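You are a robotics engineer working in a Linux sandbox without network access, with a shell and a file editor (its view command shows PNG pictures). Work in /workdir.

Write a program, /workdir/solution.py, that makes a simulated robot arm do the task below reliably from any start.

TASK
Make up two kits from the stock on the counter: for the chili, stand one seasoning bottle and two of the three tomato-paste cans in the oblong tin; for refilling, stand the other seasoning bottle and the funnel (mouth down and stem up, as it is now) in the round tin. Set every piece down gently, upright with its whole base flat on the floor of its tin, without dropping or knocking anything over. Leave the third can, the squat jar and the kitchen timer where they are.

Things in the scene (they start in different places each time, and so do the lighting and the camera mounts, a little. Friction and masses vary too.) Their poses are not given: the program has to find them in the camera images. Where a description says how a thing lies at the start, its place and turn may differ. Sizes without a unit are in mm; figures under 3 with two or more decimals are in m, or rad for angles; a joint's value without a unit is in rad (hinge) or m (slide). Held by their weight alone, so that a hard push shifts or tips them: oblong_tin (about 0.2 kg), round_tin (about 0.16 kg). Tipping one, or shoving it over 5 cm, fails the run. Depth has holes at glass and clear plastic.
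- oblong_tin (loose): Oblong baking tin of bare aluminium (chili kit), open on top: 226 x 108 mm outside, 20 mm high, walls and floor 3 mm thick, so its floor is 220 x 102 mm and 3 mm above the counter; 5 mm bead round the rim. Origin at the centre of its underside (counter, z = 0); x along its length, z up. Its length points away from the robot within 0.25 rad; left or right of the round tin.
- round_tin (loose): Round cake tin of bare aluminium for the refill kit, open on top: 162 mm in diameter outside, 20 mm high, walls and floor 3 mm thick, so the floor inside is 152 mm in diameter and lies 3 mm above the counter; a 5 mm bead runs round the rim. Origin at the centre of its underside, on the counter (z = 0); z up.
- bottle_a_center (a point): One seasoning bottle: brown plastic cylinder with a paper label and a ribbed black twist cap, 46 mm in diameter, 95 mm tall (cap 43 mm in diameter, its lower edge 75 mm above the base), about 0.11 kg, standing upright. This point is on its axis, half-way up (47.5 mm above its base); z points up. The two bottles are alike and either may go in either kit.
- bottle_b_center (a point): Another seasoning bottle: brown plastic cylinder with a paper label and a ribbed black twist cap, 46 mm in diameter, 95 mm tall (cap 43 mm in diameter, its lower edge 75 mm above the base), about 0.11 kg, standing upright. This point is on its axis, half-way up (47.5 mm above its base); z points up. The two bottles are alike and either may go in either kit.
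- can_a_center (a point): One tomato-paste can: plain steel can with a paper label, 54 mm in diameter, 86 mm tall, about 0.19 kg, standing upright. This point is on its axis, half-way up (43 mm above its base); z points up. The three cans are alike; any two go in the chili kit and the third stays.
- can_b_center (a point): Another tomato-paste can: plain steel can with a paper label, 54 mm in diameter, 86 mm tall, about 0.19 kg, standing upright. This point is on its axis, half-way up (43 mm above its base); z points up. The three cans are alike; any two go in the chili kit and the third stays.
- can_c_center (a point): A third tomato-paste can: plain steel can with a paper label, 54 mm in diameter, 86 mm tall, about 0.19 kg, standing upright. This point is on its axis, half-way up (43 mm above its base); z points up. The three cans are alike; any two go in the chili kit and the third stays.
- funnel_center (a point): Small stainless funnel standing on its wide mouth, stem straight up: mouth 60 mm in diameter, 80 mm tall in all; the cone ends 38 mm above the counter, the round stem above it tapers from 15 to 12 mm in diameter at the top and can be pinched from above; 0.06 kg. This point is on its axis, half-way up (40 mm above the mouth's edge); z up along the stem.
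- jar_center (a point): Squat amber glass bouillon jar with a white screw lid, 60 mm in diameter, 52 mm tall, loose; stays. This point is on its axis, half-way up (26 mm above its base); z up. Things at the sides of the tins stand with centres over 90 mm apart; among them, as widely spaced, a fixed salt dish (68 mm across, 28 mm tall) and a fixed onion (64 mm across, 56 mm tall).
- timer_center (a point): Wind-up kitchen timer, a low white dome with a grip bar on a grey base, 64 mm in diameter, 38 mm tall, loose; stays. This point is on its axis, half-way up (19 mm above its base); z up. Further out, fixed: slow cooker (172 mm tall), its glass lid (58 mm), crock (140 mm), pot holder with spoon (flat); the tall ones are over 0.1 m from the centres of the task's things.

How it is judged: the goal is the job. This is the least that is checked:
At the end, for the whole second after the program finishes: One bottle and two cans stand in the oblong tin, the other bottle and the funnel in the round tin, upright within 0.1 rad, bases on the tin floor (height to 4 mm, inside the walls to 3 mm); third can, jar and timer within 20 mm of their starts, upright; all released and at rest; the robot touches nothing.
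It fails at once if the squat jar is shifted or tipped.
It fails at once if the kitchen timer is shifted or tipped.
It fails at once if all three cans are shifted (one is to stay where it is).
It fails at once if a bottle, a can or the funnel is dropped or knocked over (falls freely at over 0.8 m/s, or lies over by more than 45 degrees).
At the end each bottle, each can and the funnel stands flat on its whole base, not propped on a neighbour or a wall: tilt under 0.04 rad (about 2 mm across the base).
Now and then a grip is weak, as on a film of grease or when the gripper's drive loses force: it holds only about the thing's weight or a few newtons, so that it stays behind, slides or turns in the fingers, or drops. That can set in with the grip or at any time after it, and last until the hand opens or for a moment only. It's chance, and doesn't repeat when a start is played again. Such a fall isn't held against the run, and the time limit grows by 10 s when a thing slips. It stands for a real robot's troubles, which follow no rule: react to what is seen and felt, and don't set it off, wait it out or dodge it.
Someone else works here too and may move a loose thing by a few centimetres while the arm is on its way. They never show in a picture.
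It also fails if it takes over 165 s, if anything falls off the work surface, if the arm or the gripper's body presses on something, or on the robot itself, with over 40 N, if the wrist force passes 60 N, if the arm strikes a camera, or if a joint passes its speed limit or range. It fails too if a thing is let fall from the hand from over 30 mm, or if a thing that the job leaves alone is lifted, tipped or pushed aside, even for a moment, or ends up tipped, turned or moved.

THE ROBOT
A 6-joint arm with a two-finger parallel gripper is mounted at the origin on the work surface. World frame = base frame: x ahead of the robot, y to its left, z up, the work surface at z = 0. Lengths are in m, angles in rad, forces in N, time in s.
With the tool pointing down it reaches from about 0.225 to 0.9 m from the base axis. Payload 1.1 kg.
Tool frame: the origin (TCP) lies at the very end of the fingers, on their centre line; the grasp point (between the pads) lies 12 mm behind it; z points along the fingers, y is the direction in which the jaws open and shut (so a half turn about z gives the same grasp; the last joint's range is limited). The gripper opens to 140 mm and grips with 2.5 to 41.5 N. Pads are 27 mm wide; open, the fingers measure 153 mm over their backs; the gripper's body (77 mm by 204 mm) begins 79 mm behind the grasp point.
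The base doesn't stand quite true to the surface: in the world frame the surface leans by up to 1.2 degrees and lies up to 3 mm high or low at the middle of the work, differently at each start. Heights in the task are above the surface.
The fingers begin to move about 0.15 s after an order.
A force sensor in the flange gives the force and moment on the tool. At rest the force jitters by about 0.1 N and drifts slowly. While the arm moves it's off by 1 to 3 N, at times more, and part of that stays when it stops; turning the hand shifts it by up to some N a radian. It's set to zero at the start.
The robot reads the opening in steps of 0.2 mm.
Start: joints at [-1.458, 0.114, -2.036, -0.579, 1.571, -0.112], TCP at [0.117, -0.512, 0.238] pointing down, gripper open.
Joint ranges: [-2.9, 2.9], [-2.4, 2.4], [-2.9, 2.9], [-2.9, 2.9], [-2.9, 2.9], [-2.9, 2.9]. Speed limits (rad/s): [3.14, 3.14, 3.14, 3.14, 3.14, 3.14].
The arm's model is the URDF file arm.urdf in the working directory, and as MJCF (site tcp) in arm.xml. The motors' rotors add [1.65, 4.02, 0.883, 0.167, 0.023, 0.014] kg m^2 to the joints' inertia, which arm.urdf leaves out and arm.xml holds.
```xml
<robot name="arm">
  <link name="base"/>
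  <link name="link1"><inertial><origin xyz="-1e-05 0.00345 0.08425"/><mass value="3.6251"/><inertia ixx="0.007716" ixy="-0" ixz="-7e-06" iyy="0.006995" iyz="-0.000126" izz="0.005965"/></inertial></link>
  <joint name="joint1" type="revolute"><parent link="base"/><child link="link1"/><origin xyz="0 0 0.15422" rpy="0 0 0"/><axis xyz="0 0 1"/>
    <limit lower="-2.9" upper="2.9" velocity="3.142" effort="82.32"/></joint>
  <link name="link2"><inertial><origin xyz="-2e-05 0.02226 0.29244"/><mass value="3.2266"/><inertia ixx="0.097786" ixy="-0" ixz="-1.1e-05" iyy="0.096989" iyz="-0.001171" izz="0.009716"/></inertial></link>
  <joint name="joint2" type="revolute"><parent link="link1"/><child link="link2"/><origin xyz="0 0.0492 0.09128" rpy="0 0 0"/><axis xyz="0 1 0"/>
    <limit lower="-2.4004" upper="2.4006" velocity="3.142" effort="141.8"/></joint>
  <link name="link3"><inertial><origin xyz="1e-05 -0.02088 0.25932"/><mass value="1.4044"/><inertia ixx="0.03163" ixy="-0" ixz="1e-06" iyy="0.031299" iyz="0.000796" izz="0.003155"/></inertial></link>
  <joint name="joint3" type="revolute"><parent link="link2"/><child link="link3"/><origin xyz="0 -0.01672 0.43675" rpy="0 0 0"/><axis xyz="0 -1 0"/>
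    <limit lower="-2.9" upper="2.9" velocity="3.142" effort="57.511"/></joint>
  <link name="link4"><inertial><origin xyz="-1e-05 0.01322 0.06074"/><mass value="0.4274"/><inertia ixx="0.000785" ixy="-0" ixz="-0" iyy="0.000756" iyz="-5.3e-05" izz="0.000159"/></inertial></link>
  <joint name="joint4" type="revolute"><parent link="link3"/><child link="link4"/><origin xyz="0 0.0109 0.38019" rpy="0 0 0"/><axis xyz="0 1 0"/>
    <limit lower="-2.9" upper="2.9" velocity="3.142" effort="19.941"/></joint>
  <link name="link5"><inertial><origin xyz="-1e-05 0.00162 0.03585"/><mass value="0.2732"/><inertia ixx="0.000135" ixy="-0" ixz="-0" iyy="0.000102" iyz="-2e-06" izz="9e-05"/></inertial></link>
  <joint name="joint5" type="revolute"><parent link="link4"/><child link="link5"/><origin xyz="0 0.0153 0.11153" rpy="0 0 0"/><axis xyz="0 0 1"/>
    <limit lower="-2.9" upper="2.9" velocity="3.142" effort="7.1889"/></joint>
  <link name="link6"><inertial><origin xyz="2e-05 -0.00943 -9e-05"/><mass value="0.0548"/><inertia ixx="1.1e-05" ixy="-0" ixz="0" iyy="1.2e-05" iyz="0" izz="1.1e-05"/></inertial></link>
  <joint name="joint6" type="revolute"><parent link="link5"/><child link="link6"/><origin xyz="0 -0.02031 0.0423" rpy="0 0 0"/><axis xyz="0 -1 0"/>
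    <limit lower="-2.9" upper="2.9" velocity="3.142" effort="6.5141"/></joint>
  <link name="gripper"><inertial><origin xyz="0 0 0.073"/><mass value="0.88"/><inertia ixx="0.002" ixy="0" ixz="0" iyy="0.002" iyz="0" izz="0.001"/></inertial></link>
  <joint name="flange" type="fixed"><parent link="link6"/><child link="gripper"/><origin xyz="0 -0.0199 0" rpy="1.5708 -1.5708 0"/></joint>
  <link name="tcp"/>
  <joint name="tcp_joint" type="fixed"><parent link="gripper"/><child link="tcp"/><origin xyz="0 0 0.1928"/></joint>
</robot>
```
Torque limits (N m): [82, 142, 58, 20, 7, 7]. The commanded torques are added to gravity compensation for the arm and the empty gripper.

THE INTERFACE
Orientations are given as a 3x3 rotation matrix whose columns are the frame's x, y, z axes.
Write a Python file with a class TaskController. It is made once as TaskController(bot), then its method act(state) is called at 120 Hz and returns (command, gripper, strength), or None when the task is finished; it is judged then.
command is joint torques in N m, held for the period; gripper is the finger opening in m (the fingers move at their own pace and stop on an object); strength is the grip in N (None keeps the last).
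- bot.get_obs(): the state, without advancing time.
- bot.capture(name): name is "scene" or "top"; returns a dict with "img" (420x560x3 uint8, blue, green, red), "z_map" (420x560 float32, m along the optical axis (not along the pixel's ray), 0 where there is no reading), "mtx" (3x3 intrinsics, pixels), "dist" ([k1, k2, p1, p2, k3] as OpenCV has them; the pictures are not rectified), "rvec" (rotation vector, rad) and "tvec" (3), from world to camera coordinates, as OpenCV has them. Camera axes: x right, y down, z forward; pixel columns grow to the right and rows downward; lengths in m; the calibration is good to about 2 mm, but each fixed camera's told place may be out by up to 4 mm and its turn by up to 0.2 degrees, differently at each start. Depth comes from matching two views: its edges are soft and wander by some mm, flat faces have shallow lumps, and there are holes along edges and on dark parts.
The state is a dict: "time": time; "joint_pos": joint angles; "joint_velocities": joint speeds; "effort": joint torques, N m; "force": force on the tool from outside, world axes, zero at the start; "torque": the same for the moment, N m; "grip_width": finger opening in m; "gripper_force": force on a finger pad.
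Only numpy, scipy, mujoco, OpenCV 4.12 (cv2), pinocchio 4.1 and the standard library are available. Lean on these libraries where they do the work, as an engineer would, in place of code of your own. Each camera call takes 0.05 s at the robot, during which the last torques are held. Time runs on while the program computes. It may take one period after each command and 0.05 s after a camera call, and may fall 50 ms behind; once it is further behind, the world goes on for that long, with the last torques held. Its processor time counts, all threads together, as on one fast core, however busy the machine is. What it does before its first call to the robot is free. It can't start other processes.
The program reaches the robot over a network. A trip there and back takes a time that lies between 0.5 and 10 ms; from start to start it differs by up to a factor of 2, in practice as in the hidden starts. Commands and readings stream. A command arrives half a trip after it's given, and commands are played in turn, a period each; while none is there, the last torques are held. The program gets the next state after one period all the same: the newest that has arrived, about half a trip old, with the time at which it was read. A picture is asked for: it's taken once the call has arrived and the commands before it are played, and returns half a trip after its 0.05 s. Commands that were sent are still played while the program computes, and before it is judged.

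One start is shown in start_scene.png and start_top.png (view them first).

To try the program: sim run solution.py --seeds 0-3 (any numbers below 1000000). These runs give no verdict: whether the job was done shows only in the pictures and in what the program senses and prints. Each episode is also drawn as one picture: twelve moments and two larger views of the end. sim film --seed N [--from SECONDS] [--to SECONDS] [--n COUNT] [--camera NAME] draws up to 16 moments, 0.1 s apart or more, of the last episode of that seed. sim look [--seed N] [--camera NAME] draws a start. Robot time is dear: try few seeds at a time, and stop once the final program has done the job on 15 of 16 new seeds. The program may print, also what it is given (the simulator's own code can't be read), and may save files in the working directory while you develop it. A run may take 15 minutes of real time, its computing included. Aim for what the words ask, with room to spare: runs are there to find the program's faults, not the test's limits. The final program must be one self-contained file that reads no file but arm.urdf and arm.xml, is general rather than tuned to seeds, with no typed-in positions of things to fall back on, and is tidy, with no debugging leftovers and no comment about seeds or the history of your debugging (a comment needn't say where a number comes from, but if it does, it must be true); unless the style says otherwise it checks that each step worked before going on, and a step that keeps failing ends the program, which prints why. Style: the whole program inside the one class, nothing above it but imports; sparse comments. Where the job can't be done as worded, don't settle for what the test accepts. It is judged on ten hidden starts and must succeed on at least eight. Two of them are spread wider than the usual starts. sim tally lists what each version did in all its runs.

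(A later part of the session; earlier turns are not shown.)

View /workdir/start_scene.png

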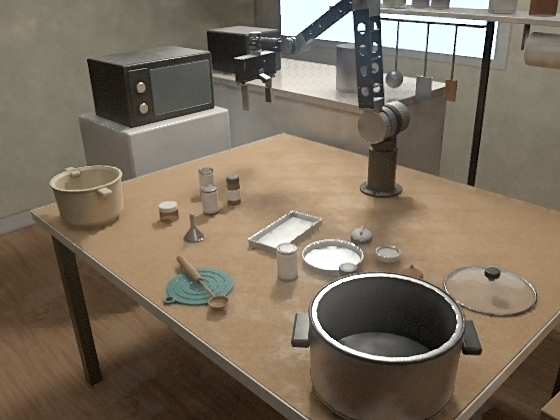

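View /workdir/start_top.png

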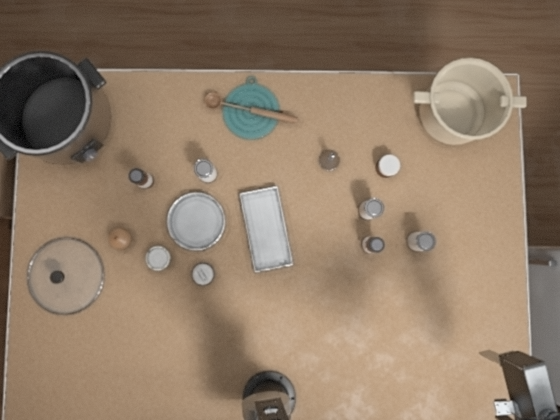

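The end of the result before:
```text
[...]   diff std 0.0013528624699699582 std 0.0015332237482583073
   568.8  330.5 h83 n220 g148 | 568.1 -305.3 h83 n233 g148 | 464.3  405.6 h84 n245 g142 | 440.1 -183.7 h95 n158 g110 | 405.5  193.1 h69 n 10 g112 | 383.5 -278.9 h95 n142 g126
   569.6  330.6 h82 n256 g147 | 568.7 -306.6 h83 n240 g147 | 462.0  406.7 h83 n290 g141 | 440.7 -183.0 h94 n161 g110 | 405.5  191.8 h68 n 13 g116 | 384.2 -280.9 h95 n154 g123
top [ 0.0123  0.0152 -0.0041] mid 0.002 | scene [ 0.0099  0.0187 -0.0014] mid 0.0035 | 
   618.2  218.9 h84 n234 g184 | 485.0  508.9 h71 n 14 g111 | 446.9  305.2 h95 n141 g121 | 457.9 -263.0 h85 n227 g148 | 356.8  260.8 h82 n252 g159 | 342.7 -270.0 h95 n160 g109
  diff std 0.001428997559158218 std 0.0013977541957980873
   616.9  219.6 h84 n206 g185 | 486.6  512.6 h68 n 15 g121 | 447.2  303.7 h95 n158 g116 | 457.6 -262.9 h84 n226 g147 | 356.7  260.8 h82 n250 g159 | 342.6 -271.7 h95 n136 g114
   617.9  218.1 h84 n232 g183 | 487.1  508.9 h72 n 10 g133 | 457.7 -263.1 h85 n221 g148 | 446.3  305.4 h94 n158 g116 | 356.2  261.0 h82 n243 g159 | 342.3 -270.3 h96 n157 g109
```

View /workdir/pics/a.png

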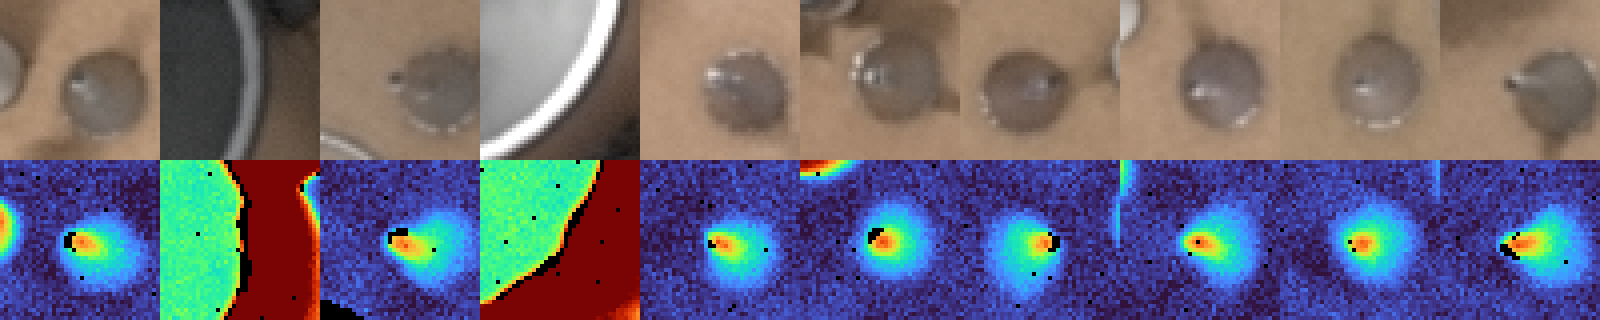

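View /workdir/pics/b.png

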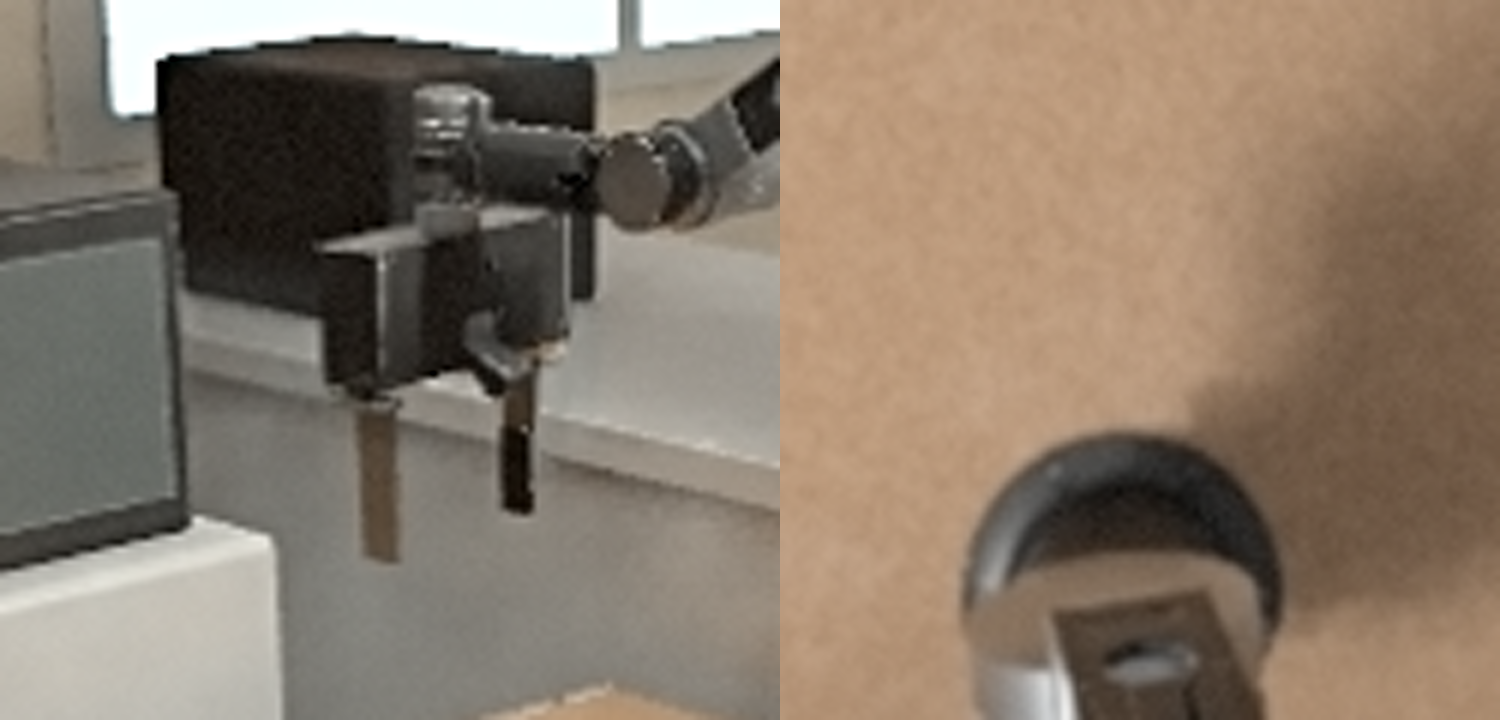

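```bash
cd /workdir; cat > solution.py <<'E'
import os
from types import SimpleNamespace

import cv2
import mujoco
import numpy as np
from scipy import ndimage, sparse
from scipy.interpolate import CubicSpline
from scipy.optimize import least_squares
from scipy.sparse.csgraph import dijkstra
from scipy.spatial.transform import Rotation


class TaskController:
    """Look, move one piece, look again, until both kits are complete.

    The job is a generator that yields once per control period. Places are in the
    counter's frame (z = 0 on its surface); a hand pose is (x, y, z, yaw, pitch).
    """

    class Failure(Exception):
        pass

    KINDS = {
        "can": SimpleNamespace(radius=0.027, height=0.086, seen=0.083, top=0.027,
                               width=0.054, grasp=0.059, mass=0.19, grip=30.0),
        "bottle": SimpleNamespace(radius=0.023, height=0.095, seen=0.094, top=0.0215,
                                  width=0.043, grasp=0.072, mass=0.11, grip=25.0),
        "funnel": SimpleNamespace(radius=0.030, height=0.080, seen=0.070, top=0.006,
                                  width=0.014, grasp=0.053, mass=0.06, grip=20.0),
    }
    OBLONG_FLOOR = np.array([0.110, 0.051])
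    ROUND_FLOOR = 0.076
    FLOOR = 0.003
    CARRY = 0.048
    TRAVEL = 0.21
    PARK_RADIUS = 0.25
    CELL = 0.004
    GRID_ORIGIN = np.array([0.0, -0.72])
    GRID_SHAPE = (230, 360)
    TORQUE_LIMIT = np.array([82, 142, 58, 20, 7, 7]) * 0.9
    MAX_TRIES = 4

    def __init__(self, bot):
        self.bot = bot
        path = os.path.join(os.path.dirname(os.path.abspath(__file__)), "arm.xml")
        self.model = mujoco.MjModel.from_xml_path(path if os.path.exists(path) else "arm.xml")
        self.model.opt.gravity[:] = 0
        self.data = mujoco.MjData(self.model)
        self.cells = np.moveaxis(np.indices(self.GRID_SHAPE), 0, -1) * self.CELL + self.GRID_ORIGIN
        self.counter_rot, self.counter_pos = np.eye(3), np.zeros(3)
        self.rays, self.views, self.tins = {}, {}, {}
        self.state = self.q_ref = self.pose = self.spare = None
        self.v_ref, self.a_ref, self.integral, self.force = np.zeros(6), np.zeros(6), np.zeros(6), np.zeros(3)
        self.opening, self.strength, self.payload = 0.14, 20.0, 0.0
        self.dt = 1 / 120
        self.job = self.run()

    def act(self, state):
        if self.state is None:
            self.q_ref = np.array(state["joint_pos"])
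        else:
            self.dt = float(np.clip(state["time"] - self.state["time"], 0, 0.02))
        self.state = state
        self.force += 0.3 * (np.asarray(state["force"]) - self.force)
        try:
            next(self.job)
        except StopIteration:
            return None
        except self.Failure as failure:
            print("Stopped:", failure)
            return None
        return self.torques(), self.opening, self.strength

    # Arm

    def kinematics(self, q):
        self.data.qpos[:] = q
        mujoco.mj_kinematics(self.model, self.data)
        mujoco.mj_comPos(self.model, self.data)
        jac = np.zeros((6, 6))
        mujoco.mj_jacSite(self.model, self.data, jac[:3], jac[3:], 0)
        return self.data.site_xpos[0].copy(), self.data.site_xmat[0].reshape(3, 3).copy(), jac

    def torques(self):
        q, v = self.state["joint_pos"], self.state["joint_velocities"]
        jac = self.kinematics(q)[2]
        mujoco.mj_forward(self.model, self.data)
        mass = np.zeros((6, 6))
        mujoco.mj_fullM(self.model, mass, self.data.qM)
        self.data.qvel[:] = self.v_ref
        mujoco.mj_forward(self.model, self.data)
        error = self.q_ref - q
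        spring = 400 * mass @ error + np.array([0, 0, 0, 20, 15, 6]) * error
        damper = (32 * mass + np.diag([0, 0, 0, 0.4, 0.3, 0.15])) @ (self.v_ref - v)
        limit = np.array([6, 8, 6, 2, 1, 0.6])
        self.integral = np.clip(self.integral + 4 * spring * self.dt, -limit, limit)
        tau = mass @ self.a_ref + self.data.qfrc_bias + spring + damper + self.integral
        tau += jac[2] * 9.81 * self.payload
        return np.clip(tau, -self.TORQUE_LIMIT, self.TORQUE_LIMIT)

    @staticmethod
    def hand_rotation(pose):
        return Rotation.from_euler("ZYX", [pose[3], pose[4], np.pi]).as_matrix()

    def tcp(self):
        return (self.kinematics(self.state["joint_pos"])[0] - self.counter_pos) @ self.counter_rot

    def solve(self, pose, q):
        goal = self.counter_rot @ pose[:3] + self.counter_pos
        goal_rot = self.counter_rot @ self.hand_rotation(pose)
        for _ in range(20):
            pos, rot, jac = self.kinematics(q)
            error = np.r_[goal - pos, cv2.Rodrigues(goal_rot @ rot.T)[0].ravel()]
            step = np.linalg.solve(jac, error)
            q = q + step * min(1, 0.3 / max(np.abs(step).max(), 1e-9))
            if np.abs(error).max() < 1e-3:
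                return q if np.all(np.abs(q) < self.model.jnt_range[:, 1] - 0.04) else None
        return None

    def wait(self, seconds):
        end = self.state["time"] + seconds
        while self.state["time"] < end:
            yield

    def follow(self, poses, speed, accel, stop=None, brake=0.03):
        """Run along the poses; returns False if stop() ended the move early."""
        poses = np.array(poses)
        steps = np.linalg.norm(np.diff(poses, axis=0) * [1, 1, 1, 0.12, 0.25], axis=1)
        if steps.sum() < 1e-4:
            return True
        arc = np.r_[0, np.cumsum(steps + 1e-7)]
        joints = [self.q_ref]
        for i, pose in enumerate(poses[1:]):
            joints.append(self.solve(pose, joints[-1]))
            if joints[-1] is None:
                raise self.Failure(f"the pose {pose.round(3)} is out of reach")
            if i % 12 == 11:
                yield
        curve = CubicSpline(arc, np.c_[joints, poses])
        length = arc[-1]
        speed = min(speed, 1.8 / np.abs(curve(arc, 1)[:, :6]).max(), np.sqrt(accel * length / 1.6))
        ramp = max(1.57 * speed / accel, 0.12)
        speed = min(speed, length / ramp)
        total = length / speed + ramp

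        def rise(t):
            phase = np.pi * np.clip(t / ramp, 0, 1)
            return speed * np.array([(phase - np.sin(phase)) * ramp / (2 * np.pi) + max(t - ramp, 0),
                                     (1 - np.cos(phase)) / 2, np.pi * np.sin(phase) / (2 * ramp)])

        t, rate, stopped = 0.0, 1.0, False
        while t < total and rate > 0:
            stopped = stopped or bool(stop and stop())
            if stopped:
                rate = max(rate - self.dt / brake, 0)
            t = min(t + rate * self.dt, total)
            s, ds, dds = rise(t) - rise(t - total + ramp)
            point, slope, bend = curve(s), curve(s, 1)[:6], curve(s, 2)[:6]
            self.q_ref, self.pose = point[:6], point[6:]
            self.v_ref = slope * ds * rate
            self.a_ref = (slope * dds + bend * ds ** 2) * rate ** 2
            yield
        self.v_ref, self.a_ref = np.zeros(6), np.zeros(6)
        return not stopped

    def line(self, goal, speed, accel=1.0, **guard):
        count = 4 + int(np.abs((goal - self.pose) * [1, 1, 1, 0.2, 0.2]).max() / 0.025)
        return (yield from self.follow(np.linspace(self.pose, goal, count), speed, accel, **guard))

    def vertical(self, z, speed, accel=1.0, **guard):
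        return (yield from self.line(np.r_[self.pose[:2], z, self.pose[3:]], speed, accel, **guard))

    def swing(self, goal, speed=0.55, accel=1.6):
        """Move in an arc about the base."""
        ends = [np.r_[np.hypot(*p[:2]), np.arctan2(p[1], p[0]), p[2:]] for p in (self.pose, goal)]
        polar = np.linspace(*ends, 24)
        xy = polar[:, :1] * np.c_[np.cos(polar[:, 1]), np.sin(polar[:, 1])]
        yield from self.follow(np.c_[xy, polar[:, 2:]], speed, accel)

    def park(self, speed=0.55, accel=1.6):
        """Clear the cameras' view of the work."""
        if self.pose[2] < self.TRAVEL:
            yield from self.vertical(self.TRAVEL, speed / 2, accel)
        bearing = np.arctan2(self.pose[1], self.pose[0])
        side = np.clip(abs(bearing), 0.9, 1.3) * (1 if bearing > 0 else -1)
        xy = self.PARK_RADIUS * np.array([np.cos(side), np.sin(side)])
        yield from self.swing(np.r_[xy, self.TRAVEL + 0.03, self.pose[3] + side - bearing, 0], speed, accel)

    def set_fingers(self, opening):
        self.opening = opening
        yield from self.wait(0.25)
        end, width = self.state["time"] + 3, np.inf
        while abs(self.state["grip_width"] - width) > 3e-4 and self.state["time"] < end:
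            width = self.state["grip_width"]
            yield from self.wait(0.1)

    def pushed(self, threshold):
        base = self.force.copy()
        return lambda: self.force[2] - base[2] > threshold

    # Perception

    def capture(self, name, frames):
        """Average some frames into points in the counter's frame."""
        total = count = 0
        for _ in range(frames):
            shot = self.bot.capture(name)
            total, count = total + shot["z_map"], count + (shot["z_map"] > 0).astype(np.float32)
            yield
            yield
        if name not in self.rays:
            pixels = np.moveaxis(np.indices(total.shape, np.float32)[::-1], 0, -1)
            flat = cv2.undistortPoints(pixels.reshape(-1, 1, 2), shot["mtx"], shot["dist"])
            self.rays[name] = np.dstack([flat.reshape(pixels.shape), np.ones_like(total)])
            yield
        rot = cv2.Rodrigues(shot["rvec"])[0] @ self.counter_rot
        shift = np.ravel(shot["tvec"]) + cv2.Rodrigues(shot["rvec"])[0] @ self.counter_pos
        eye = -rot.T @ shift
        depth = total / np.maximum(count, 1)
        points = cv2.transform(self.rays[name] * depth[..., None], np.c_[rot.T, eye])
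        yield
        return SimpleNamespace(name=name, points=points, height=np.ascontiguousarray(points[..., 2]), depth=depth,
                               valid=count > frames / 2, image=shot["img"], eye=eye, rot=rot,
                               camera=(cv2.Rodrigues(rot)[0], shift, shot["mtx"], shot["dist"]))

    def find_counter(self):
        view = yield from self.capture("top", 3)
        pts = view.points[::3, ::3][view.valid[::3, ::3]].astype(float)
        reach = np.hypot(pts[:, 0], pts[:, 1])
        pts = pts[(pts[:, 0] > 0.15) & (reach < 0.75) & (np.abs(pts[:, 2]) < 0.03)]
        design, near = np.c_[pts[:, :2], np.ones(len(pts))], np.ones(len(pts), bool)
        for tolerance in (0.01, 0.005, 0.003, 0.0025, 0.0025):
            plane = np.linalg.lstsq(design[near], pts[near, 2], rcond=None)[0]
            near = np.abs(design @ plane - pts[:, 2]) < tolerance
        self.counter_rot = Rotation.from_rotvec([plane[1], -plane[0], 0]).as_matrix()
        self.counter_pos = np.array([0, 0, plane[2]])
        pos, rot, _ = self.kinematics(self.q_ref)
        rot = self.counter_rot.T @ rot
        self.pose = np.r_[(pos - self.counter_pos) @ self.counter_rot, np.arctan2(rot[1, 0], rot[0, 0]), 0]

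    def to_grid(self, xy, values):
        index = np.rint((xy - self.GRID_ORIGIN) / self.CELL).astype(int)
        inside = np.all((index >= 0) & (index < self.GRID_SHAPE), axis=1)
        grid = np.full(self.GRID_SHAPE[0] * self.GRID_SHAPE[1], -1, np.float32)
        np.maximum.at(grid, index[inside] @ [self.GRID_SHAPE[1], 1], values[inside].astype(np.float32))
        return grid.reshape(self.GRID_SHAPE)

    def sample(self, grid, xy):
        index = np.clip(np.rint((xy - self.GRID_ORIGIN) / self.CELL).astype(int), 0, np.subtract(self.GRID_SHAPE, 1))
        return grid[index[..., 0], index[..., 1]]

    @staticmethod
    def disc(radius):
        return cv2.getStructuringElement(cv2.MORPH_ELLIPSE, (2 * int(round(radius)) + 1,) * 2)

    @staticmethod
    def turn(angle):
        return np.array([[np.cos(angle), -np.sin(angle)], [np.sin(angle), np.cos(angle)]])

    def survey(self):
        yield from self.wait(0.1)
        top = yield from self.capture("top", 4)
        self.views = {"top": top, "scene": (yield from self.capture("scene", 2))}
        raised = top.valid & (top.height > 0.005) & (top.height < 0.2)
        self.cloud = top.points[raised].astype(float)
        self.heights = np.maximum(self.to_grid(self.cloud[:, :2], self.cloud[:, 2]), 0)
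        yield
        # Wide holes in the depth are glass: count them as 60 mm tall.
        glass = cv2.morphologyEx((~top.valid).astype(np.uint8), cv2.MORPH_OPEN, self.disc(5)) > 0
        rays = self.rays["top"][glass] @ top.rot
        spots = top.eye + rays * ((0.02 - top.eye[2]) / rays[:, 2:])
        self.heights = np.maximum(self.heights, self.to_grid(spots[:, :2], np.full(len(spots), 0.06)))
        yield
        self.pieces = []
        for kind in ("bottle", "can"):
            self.find_cylinders(top, kind)
            yield
        yield from self.find_funnel(top)
        for name in ("oblong", "round"):
            yield from self.find_tin(name)

    def near(self, xy, radius):
        return self.cloud[np.sum((self.cloud[:, :2] - xy) ** 2, axis=1) < radius ** 2]

    def find_cylinders(self, top, kind):
        """Standing cans and bottles show as level discs at their own heights."""
        shape = self.KINDS[kind]
        level = top.valid & (np.abs(top.height - shape.seen - 0.001) < 0.0055)
        kernel = self.disc(0.7 * shape.top * top.camera[2][0, 0] / (top.eye[2] - shape.height)).astype(np.float32)
        cover = cv2.filter2D(level.astype(np.float32), -1, kernel / kernel.sum())
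        count, labels, _, centres = cv2.connectedComponentsWithStats((cover > 0.8).astype(np.uint8))
        for u, v in np.rint(centres[1:]).astype(int):
            patch = np.s_[max(v - 2, 0):v + 3, max(u - 2, 0):u + 3]
            if not level[patch].any():
                continue
            xy = top.points[patch][level[patch]].mean(axis=0)[:2].astype(float)
            pts = self.near(xy, 0.06)
            if len(pts) < 50 or xy[0] < 0.1:
                continue
            height = np.median(pts[np.linalg.norm(pts[:, :2] - xy, axis=1) < 0.7 * shape.top, 2])
            lid = pts[pts[:, 2] > height - 0.007, :2]
            for _ in range(4):
                xy = lid[np.linalg.norm(lid - xy, axis=1) < shape.top + 0.003].mean(axis=0)
            if all(np.linalg.norm(xy - p.xy) > 0.035 for p in self.pieces):
                self.pieces.append(SimpleNamespace(kind=kind, xy=xy, base=height - shape.seen))

    def find_funnel(self, top):
        """The funnel is the thin peak that best fits a cone with a stem."""
        def misfit(xy, pts):
            radius = np.linalg.norm(pts[:, :2] - xy, axis=1)
            cone = (radius - 0.030) * 0.86 + (pts[:, 2] - 0.002) * 0.51
            return np.where(pts[:, 2] > 0.04, np.maximum(radius - 0.006, 0), cone)

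        peaks = (self.heights == cv2.dilate(self.heights, self.disc(5))) & (self.heights > 0.056) & (self.heights < 0.09)
        best = (0.004, None)
        for xy in self.cells[peaks]:
            if any(np.linalg.norm(xy - p.xy) < 0.04 for p in self.pieces):
                continue
            pts = self.near(xy, 0.028)
            if len(pts) < 150 or not 0.02 < np.mean(pts[:, 2] > 0.045) < 0.3:
                continue
            for _ in range(2):
                fit = least_squares(misfit, xy, args=(pts,), loss="soft_l1", f_scale=0.002, x_scale=0.01, max_nfev=6)
                xy = fit.x
                pts = self.near(xy, 0.028)
                yield
            best = min(best, (np.sqrt(np.mean(fit.fun ** 2)), xy), key=lambda b: b[0])
        if best[1] is not None:
            self.pieces.append(SimpleNamespace(kind="funnel", xy=best[1], base=0.0))

    def wall_gap(self, name, place, xy):
        """Distance from xy to the inside of a tin's wall, negative beyond it."""
        local = (xy - place[:2]) @ self.turn(place[2])
        if name == "round":
            return self.ROUND_FLOOR - np.linalg.norm(local, axis=-1)
        return np.min(self.OBLONG_FLOOR - np.abs(local), axis=-1)

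    def find_tin(self, name):
        """Match the tin's outline to the low ridges, then fit it to the rim's points."""
        clutter = cv2.dilate((self.heights > 0.026).astype(np.uint8), self.disc(2))
        ridges = np.where(clutter > 0, 0, np.minimum(self.heights / 0.012, 1)).astype(np.float32)
        offsets = (np.moveaxis(np.indices((71, 71)), 0, -1) - 35) * self.CELL
        wall = 0.0025 if name == "round" else 0.002
        best = (0, None)
        for angle in np.arange(-0.6, 0.61, 0.06) if name == "oblong" else [0.0]:
            gap = np.abs(self.wall_gap(name, np.array([0, 0, angle]), offsets) + wall)
            rim, beside = gap < 0.004, (gap > 0.011) & (gap < 0.017)
            score = cv2.filter2D(ridges, -1, (rim / rim.sum() - beside / beside.sum()).astype(np.float32),
                                 borderType=cv2.BORDER_CONSTANT)
            index = np.unravel_index(score.argmax(), score.shape)
            best = max(best, (score[index], np.r_[self.cells[index], angle]), key=lambda b: b[0])
            yield
        if best[0] < 0.3:
            raise self.Failure(f"the {name} tin is not to be seen")
        place = best[1]
        pts = self.near(place[:2], 0.14)
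        pts = pts[(pts[:, 2] > 0.008) & (self.sample(clutter, pts[:, :2]) == 0)]
        pts = pts[np.abs(self.wall_gap(name, place, pts[:, :2]) + wall) < 0.01]
        self.tins[name] = least_squares(lambda p: self.wall_gap(name, p, pts[:, :2]) + wall, place,
                                        x_scale=[0.01, 0.01, 0.1], max_nfev=6).x if name == "oblong" else np.r_[
            least_squares(lambda p: self.wall_gap(name, np.r_[p, 0], pts[:, :2]) + wall, place[:2], max_nfev=6).x, 0]
        self.tin_score = best[0]
        yield

    def hand_mask(self, view, held):
        """Pixels that the hand, its load or the arm may cover."""
        mask = (view.valid & (view.height > 0.125)).astype(np.uint8)
        rot, tcp = self.hand_rotation(self.pose), self.tcp()
        jaw = self.state["grip_width"] / 2
        boxes = [((-0.015, 0.015), (s * jaw, s * (jaw + 0.009)), (-0.09, 0.002)) for s in (-1, 1)]
        boxes.append(((-0.042, 0.042), (-0.104, 0.104), (-0.2, -0.085)))
        if held:
            boxes.append(((-held.radius - 0.006, held.radius + 0.006),) * 2 + ((-0.035, held.grasp + 0.005),))
        for box in boxes:
            corners = np.array(np.meshgrid(*box)).reshape(3, -1).T @ rot.T + tcp
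            pixels = cv2.projectPoints(corners, *view.camera)[0]
            cv2.fillConvexPoly(mask, cv2.convexHull(np.rint(pixels).astype(np.int32)), 1)
        return cv2.dilate(mask, self.disc(5)) > 0

    def disturbed(self, xy, radius, held=None, ignore=None):
        """Whether anything within radius of xy has come or gone since the survey."""
        yield from self.wait(0.1)
        changed = False
        for name, step in (("top", 0.007), ("scene", 0.016)):
            old, new = self.views[name], (yield from self.capture(name, 2))
            usable = old.valid & new.valid & ~self.hand_mask(new, held)
            yield
            usable &= cv2.dilate((old.valid & (old.height > 0.125)).astype(np.uint8), self.disc(4)) == 0
            came = new.height > cv2.dilate(np.where(old.valid, old.height, 1), self.disc(2)) + step
            gone = new.height < cv2.erode(np.where(old.valid, old.height, -1), self.disc(2)) - step
            pts = np.r_[new.points[came & usable], old.points[gone & usable]]
            pts = pts[(np.linalg.norm(pts[:, :2] - xy, axis=1) < radius) & (pts[:, 2] > 0.008)]
            if ignore is not None:
                pts = pts[np.linalg.norm(pts[:, :2] - ignore, axis=1) > 0.05]
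            self.change = (name, len(pts), pts.mean(axis=0) if len(pts) else None)
            changed = changed or len(pts) > 15
            yield
        return changed

    # Planning

    def slots(self):
        """Evenly spaced places for the five pieces."""
        oblong, centre = self.tins["oblong"], self.tins["round"][:2]
        along = self.turn(oblong[2])[:, 0]
        slots = [("can", "oblong", oblong[:2] + 0.0665 * along), ("bottle", "oblong", oblong[:2]),
                 ("can", "oblong", oblong[:2] - 0.0665 * along)]
        axis = centre / np.linalg.norm(centre)
        for piece in self.pieces:
            offset = piece.xy - centre
            if piece.kind != "can" and 0.02 < np.linalg.norm(offset) < 0.05:
                axis = offset / np.linalg.norm(offset) * (1 if piece.kind == "bottle" else -1)
        slots += [("bottle", "round", centre + 0.0377 * axis), ("funnel", "round", centre - 0.0307 * axis)]
        return [SimpleNamespace(kind=kind, tin=tin, xy=xy) for kind, tin, xy in slots]

    def fills(self, piece, slot):
        room = self.wall_gap(slot.tin, self.tins[slot.tin], piece.xy) - self.KINDS[piece.kind].radius
        return (piece.kind == slot.kind and np.linalg.norm(piece.xy - slot.xy) < 0.013
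                and room > 0.002 and piece.base < 0.009)

    def spot(self, slot, piece):
        """The place by the slot with most room from walls, neighbours and slots yet to fill."""
        spots = slot.xy + (np.indices((11, 11)).reshape(2, -1).T - 5) * 0.001
        others = [p for p in self.pieces if p is not piece]
        others += [s for s in self.slots() if np.linalg.norm(s.xy - slot.xy) > 0.03
                   and not any(self.fills(p, s) for p in others)]
        room = np.min([self.wall_gap(slot.tin, self.tins[slot.tin], spots)]
                      + [np.linalg.norm(spots - o.xy, axis=1) - self.KINDS[o.kind].radius for o in others], axis=0)
        return spots[np.argmax(room - 0.2 * np.linalg.norm(spots - slot.xy, axis=1))]

    def without(self, piece):
        own = np.linalg.norm(self.cells - piece.xy, axis=-1) < self.KINDS[piece.kind].radius + 0.009
        return np.where(own, 0, self.heights)

    def clearance(self, heights, level):
        return cv2.distanceTransform((heights < level).astype(np.uint8), cv2.DIST_L2, 5) * self.CELL

    def hand_yaw(self, heights, xy, z, opening):
        """The yaw that leaves fingers and body most room, and that room."""
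        bearing = np.arctan2(xy[1], xy[0])
        current = self.pose[3] - np.arctan2(self.pose[1], self.pose[0])
        yaws = bearing + np.arange(-2.0, 2.01, 0.1)
        fingers = np.array([(x, s * y) for x in (-0.0135, 0, 0.0135) for s in (-1, 1)
                            for y in (opening / 2 - 0.012, opening / 2 + 0.007)])
        body = np.array([(x, y) for x in (-0.04, 0, 0.04) for y in np.linspace(-0.102, 0.102, 9)])
        turns = np.moveaxis(self.turn(yaws), 2, 0)
        room = np.minimum(*[self.sample(self.clearance(heights, level), xy + np.einsum("aij,pj->api", turns, shape)).min(axis=1)
                            for shape, level in ((fingers, z - 0.018), (body, z + 0.068))])
        best = np.argmax(np.minimum(room, 0.04) - 0.003 * np.abs(yaws - bearing - current) - 0.001 * np.abs(yaws - bearing))
        return yaws[best], room[best]

    def route(self, heights, start, goal, radius):
        """A smooth way round the things on the counter, and the height of what it must cross."""
        room = self.clearance(heights, 0.026) - radius
        tall = self.clearance(heights, 0.12)
        cost = 1 + 6 * np.clip(1 - room / 0.045, 0, 1) ** 2 + 60 * (room < 0.008)
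        cost += 1.5 * (self.clearance(heights, 0.011) < radius) + 20 * (tall < 0.115)
        reach = np.linalg.norm(self.cells, axis=-1)
        cost = (cost + 200 * ((reach < 0.26) | (reach > 0.78)))[::2, ::2]
        yield
        nodes = np.arange(cost.size).reshape(cost.shape)
        moves = np.array([(0, 1), (1, 0), (1, 1), (1, -1), (1, 2), (2, 1), (1, -2), (2, -1)])
        tails = nodes[:-2, 2:-2].ravel()
        heads = tails[:, None] + moves @ [cost.shape[1], 1]
        weights = (cost.ravel()[tails, None] + cost.ravel()[heads]) * np.linalg.norm(moves, axis=1)
        graph = sparse.csr_matrix((weights.ravel(), (np.repeat(tails, len(moves)), heads.ravel())), (cost.size,) * 2)
        yield
        first, node = (nodes[tuple(np.rint((p - self.GRID_ORIGIN) / (2 * self.CELL)).astype(int))] for p in (start, goal))
        previous = dijkstra(graph, directed=False, indices=first, return_predecessors=True)[1]
        for _ in range(3):
            yield
        path = [goal]
        while previous[node] >= 0 and previous[node] != first:
            node = previous[node]
            path.append(self.cells[::2, ::2][np.unravel_index(node, cost.shape)])
        path = np.array(path + [start])[::-1]
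        arc = np.r_[0, np.cumsum(np.linalg.norm(np.diff(path, axis=0), axis=1))]
        even = np.linspace(0, arc[-1], 4 + int(arc[-1] / 0.01))
        path = np.column_stack([np.interp(even, arc, column) for column in path.T])
        padded = np.pad(path, ((8, 8), (0, 0)), "reflect", reflect_type="odd")
        path = ndimage.gaussian_filter1d(padded, 1.8, axis=0)[8:-8]
        swept = self.sample(cv2.dilate(heights, self.disc((radius + 0.005) / self.CELL)), path)
        return path, swept.max()

    def next_move(self):
        """The next piece and its slot, or None when both kits are complete."""
        cans = [p for p in self.pieces if p.kind == "can"]
        counts = [sum(p.kind == kind for p in self.pieces) for kind in self.KINDS]
        if counts != [3, 2, 1]:
            raise self.Failure(f"cans, bottles and funnels seen standing: {counts}")
        if self.spare is None:
            spare = max(cans, key=lambda p: np.linalg.norm(p.xy - self.tins["oblong"][:2]))
        else:
            spare = min(cans, key=lambda p: np.linalg.norm(p.xy - self.spare))
        self.spare = spare.xy
        slots = self.slots()
        empty = [s for s in slots if not any(self.fills(p, s) for p in self.pieces)]
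        stock = [p for p in self.pieces if p is not spare and not any(self.fills(p, s) for s in slots)]
        options = []
        for piece in stock:
            fitting = [s for s in empty if s.kind == piece.kind]
            rivals = [p for p in stock if p.kind == piece.kind and p is not piece]
            for slot in fitting:
                blocked = any(np.linalg.norm(p.xy - slot.xy) < self.KINDS[p.kind].radius + self.KINDS[slot.kind].radius + 0.004
                              for p in self.pieces if p is not piece)
                own = np.linalg.norm(piece.xy - slot.xy)
                rest = sum(np.linalg.norm(p.xy - s.xy) for p in rivals for s in fitting if s is not slot)
                options.append(SimpleNamespace(piece=piece, slot=slot, length=own, pair=own + rest + 10 * blocked))
        options = [o for o in options if o.pair <= 1e-6 + min(p.pair for p in options if p.piece.kind == o.piece.kind)]
        if not options:
            return None
        move = min(options, key=lambda o: o.length + 10 * (o.pair > 10))
        if move.pair > 10:
            raise self.Failure("the places still to fill are blocked")
        return move

    # The job

    def holding(self, shape):
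        return self.state["grip_width"] > shape.width - 0.006

    def pick(self, piece):
        """Grip the piece; returns what went wrong, if anything."""
        shape, heights = self.KINDS[piece.kind], self.without(piece)
        z = shape.grasp + (piece.base if piece.base > 0.006 else 0)
        for extra in (0.05, 0.036, 0.024):
            opening = max(shape.width, 0.03) + extra
            yaw, room = self.hand_yaw(heights, piece.xy, z, opening)
            yield
            if room > 0.016:
                break
        if room < 0.005:
            raise self.Failure(f"there is no room for the hand at the {piece.kind}")
        self.opening, self.strength = opening, shape.grip
        yield from self.swing(np.r_[piece.xy, self.TRAVEL, yaw, 0])
        yield from self.vertical(0.115, 0.25, 1.5)
        if (yield from self.disturbed(piece.xy, 0.12)):
            return "something has moved"
        if not (yield from self.vertical(z, 0.05, 0.4, stop=self.pushed(4.0))):
            return "a finger met something"
        if (yield from self.disturbed(piece.xy, 0.12)):
            return "something has moved"
        yield from self.set_fingers(0.0)
        if abs(self.state["grip_width"] - shape.width) > 0.005:
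            return "the grip is not the expected width"

    def carry(self, piece, slot):
        """Take the gripped piece to just above its slot."""
        shape, heights = self.KINDS[piece.kind], self.without(piece)
        guard = dict(stop=lambda: not self.holding(shape), brake=0.2)
        goal = self.spot(slot, piece)
        yaw, _ = self.hand_yaw(heights, goal, shape.grasp, shape.width + 0.03)
        yield
        path, obstacle = yield from self.route(heights, self.pose[:2], goal, shape.radius)
        z = shape.grasp + max(self.CARRY, obstacle + 0.028)
        self.payload = shape.mass
        if not (yield from self.vertical(z, 0.1, 0.5, **guard)):
            return "it slipped on lifting"
        yaws = np.linspace(self.pose[3], yaw, len(path))
        poses = np.c_[path, np.full(len(path), z), yaws, np.zeros(len(path))]
        if not (yield from self.follow(poses, 0.16, 0.5, **guard)):
            return "it slipped on the way"

    def place(self, piece, slot):
        shape = self.KINDS[piece.kind]
        if (yield from self.disturbed(self.pose[:2], 0.2, shape, piece.xy)):
            self.note = "tin moved"
        z = shape.grasp + self.FLOOR
        if (yield from self.vertical(z + 0.008, 0.04, 0.3, stop=self.pushed(4.0))):
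            yield from self.wait(0.15)
            if (yield from self.vertical(z - 0.012, 0.01, 0.2, stop=self.pushed(2.0 + 9.81 * shape.mass))):
                return "it found no floor"

    def let_go(self, kind):
        self.payload = 0.0
        yield from self.set_fingers(max(self.opening, self.KINDS[kind].width + 0.03))

    def run(self):
        yield from self.find_counter()
        setbacks = 0
        while True:
            yield from self.survey()
            move = yield from self.choose()
            if move is None:
                print("Both kits are complete.")
                return
            problem = ((yield from self.pick(move.piece)) or (yield from self.carry(move.piece, move.slot))
                       or (yield from self.place(move.piece, move.slot)))
            yield from self.let_go(move.piece.kind)
            yield from self.park()
            setbacks = setbacks + 1 if problem else 0
            if problem:
                print(f"{move.piece.kind}: {problem}")
            if setbacks >= self.MAX_TRIES:
                raise self.Failure(f"{setbacks} tries in a row failed")

    def choose(self):
        yield
        return self.next_move()
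E
cat > off.py <<'E'
import pickle,glob,time,sys,numpy as np
from solution import TaskController as T
class Bot:
    def __init__(s,d):s.d=d;s.i=0
    def capture(s,n):s.i+=1;return s.d[n][s.i%len(s.d[n])]
def drive(c,g,show=None):
    m=0;tot=0;n=0
    try:
        while 1:
            t=time.process_time();next(g);t=time.process_time()-t;m=max(m,t);tot+=t;n+=1;c.state['time']+=1/120
    except StopIteration as e:
        if show:print('  ',show,'max %.0f tot %.0f n %d'%(m*1e3,tot*1e3,n))
        return e.value
if __name__=='__main__':
  for f in sorted(glob.glob('data/g*')):
    d=pickle.load(open(f,'rb'));c=T(Bot(d));c.state=d['st'];c.q_ref=d['st']['joint_pos']
    drive(c,c.find_counter(),'counter');drive(c,c.survey(),'survey')
    print(c.pose.round(3),[(p.kind,(p.xy*1e3).round(),round(p.base*1e3)) for p in c.pieces],{k:v.round(3) for k,v in c.tins.items()},c.tin_score)
    m=c.next_move();print(m.piece.kind,drive(c,c.route(c.without(m.piece),m.piece.xy,m.slot.xy,.027),'route')[1])
E
OMP_NUM_THREADS=1 python off.py
```

```text
   counter max 21 tot 27 n 8
   survey max 1261 tot 1465 n 58
[ 0.113 -0.511  0.229 -1.346  0.   ] [('bottle', array([423., 234.]), 0), ('bottle', array([ 342., -347.]), 1), ('can', array([586., 372.]), 1), ('can', array([460., 345.]), 2), ('can', array([ 409., -172.]), 1), ('funnel', array([574., 292.]), 0)] {'oblong': array([ 0.615, -0.193,  0.155]), 'round': array([0.43 , 0.035, 0.   ])} 0.824343
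   route max 5 tot 13 n 5
can 0.016259437
   counter max 19 tot 25 n 8
   survey max 1309 tot 1496 n 58
[ 0.116 -0.509  0.235 -1.346  0.   ] [('bottle', array([ 501., -292.]), 1), ('bottle', array([ 414., -400.]), 0), ('can', array([612., 284.]), 0), ('can', array([ 380., -228.]), 0), ('can', array([285., 349.]), 1), ('funnel', array([490., 509.]), 0)] {'oblong': array([ 0.578, -0.116, -0.133]), 'round': array([0.509, 0.156, 0.   ])} 0.852382
   route max 6 tot 13 n 5
can 0.017187122
   counter max 20 tot 25 n 8
   survey max 1365 tot 1554 n 60
[ 0.122 -0.51   0.247 -1.346  0.   ] [('bottle', array([ 590., -268.]), 1), ('bottle', array([440., 295.]), 0), ('can', array([626., 145.]), 1), ('can', array([582., 226.]), 0), ('can', array([ 528., -435.]), 1), ('funnel', array([568., 333.]), 0)] {'oblong': array([ 0.458,  0.062, -0.169]), 'round': array([ 0.649, -0.103,  0.   ])} 0.81161904
   route max 5 tot 11 n 5
can 0.016891649
   counter max 25 tot 36 n 8
   survey max 1266 tot 1592 n 60
[ 0.118 -0.507  0.248 -1.346  0.   ] [('bottle', array([472., 264.]), 1), ('bottle', array([460., 351.]), 1), ('can', array([ 569., -339.]), 0), ('can', array([ 520., -158.]), 1), ('can', array([ 429., -332.]), 1), ('funnel', array([406., 220.]), 0)] {'oblong': array([ 0.423,  0.062, -0.021]), 'round': array([ 0.683, -0.197,  0.   ])} 0.82692987
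   route max 5 tot 11 n 5
bottle 0.06157383
   counter max 25 tot 36 n 8
   survey max 1360 tot 1542 n 58
[ 0.117 -0.507  0.247 -1.346  0.   ] [('bottle', array([ 620., -225.]), 0), ('bottle', array([611., 354.]), 1), ('can', array([ 559., -386.]), -1), ('can', array([ 453., -423.]), 0), ('can', array([ 360., -249.]), 0), ('funnel', array([ 538., -295.]), 0)] {'oblong': array([0.619, 0.197, 0.205]), 'round': array([0.553, 0.001, 0.   ])} 0.83542687
   route max 5 tot 11 n 5
bottle 0.06341548
   counter max 26 tot 37 n 8
   survey max 916 tot 1440 n 58
[ 0.114 -0.512  0.232 -1.346  0.   ] [('bottle', array([548., 245.]), 1), ('bottle', array([ 388., -214.]), 0), ('can', array([498., 485.]), 1), ('can', array([ 455., -429.]), 1), ('can', array([474., 393.]), 1), ('funnel', array([417., 308.]), 0)] {'oblong': array([ 0.591, -0.194,  0.127]), 'round': array([ 0.602, -0.004,  0.   ])} 0.82696193
   route max 6 tot 12 n 5
bottle 0.015497864
   counter max 17 tot 20 n 8
   survey max 775 tot 1483 n 58
[ 0.114 -0.511  0.231 -1.346  0.   ] [('bottle', array([ 439., -183.]), 1), ('bottle', array([ 382., -280.]), 2), ('can', array([569., 330.]), 0), ('can', array([ 567., -306.]), 0), ('can', array([463., 406.]), 1), ('funnel', array([404., 194.]), 0)] {'oblong': array([0.557, 0.1  , 0.09 ]), 'round': array([ 0.63 , -0.155,  0.   ])} 0.871889
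   route max 5 tot 11 n 5
can 0.016432455
   counter max 18 tot 21 n 8
   survey max 1402 tot 1595 n 60
[ 0.12  -0.507  0.248 -1.346  0.   ] [('bottle', array([448., 306.]), 1), ('bottle', array([ 344., -270.]), 2), ('can', array([618., 220.]), 2), ('can', array([ 459., -262.]), 2), ('can', array([358., 262.]), 0), ('funnel', array([488., 514.]), 0)] {'oblong': array([0.532, 0.104, 0.04 ]), 'round': array([ 0.626, -0.182,  0.   ])} 0.84291756
   route max 6 tot 12 n 5
can 0.017937431
```

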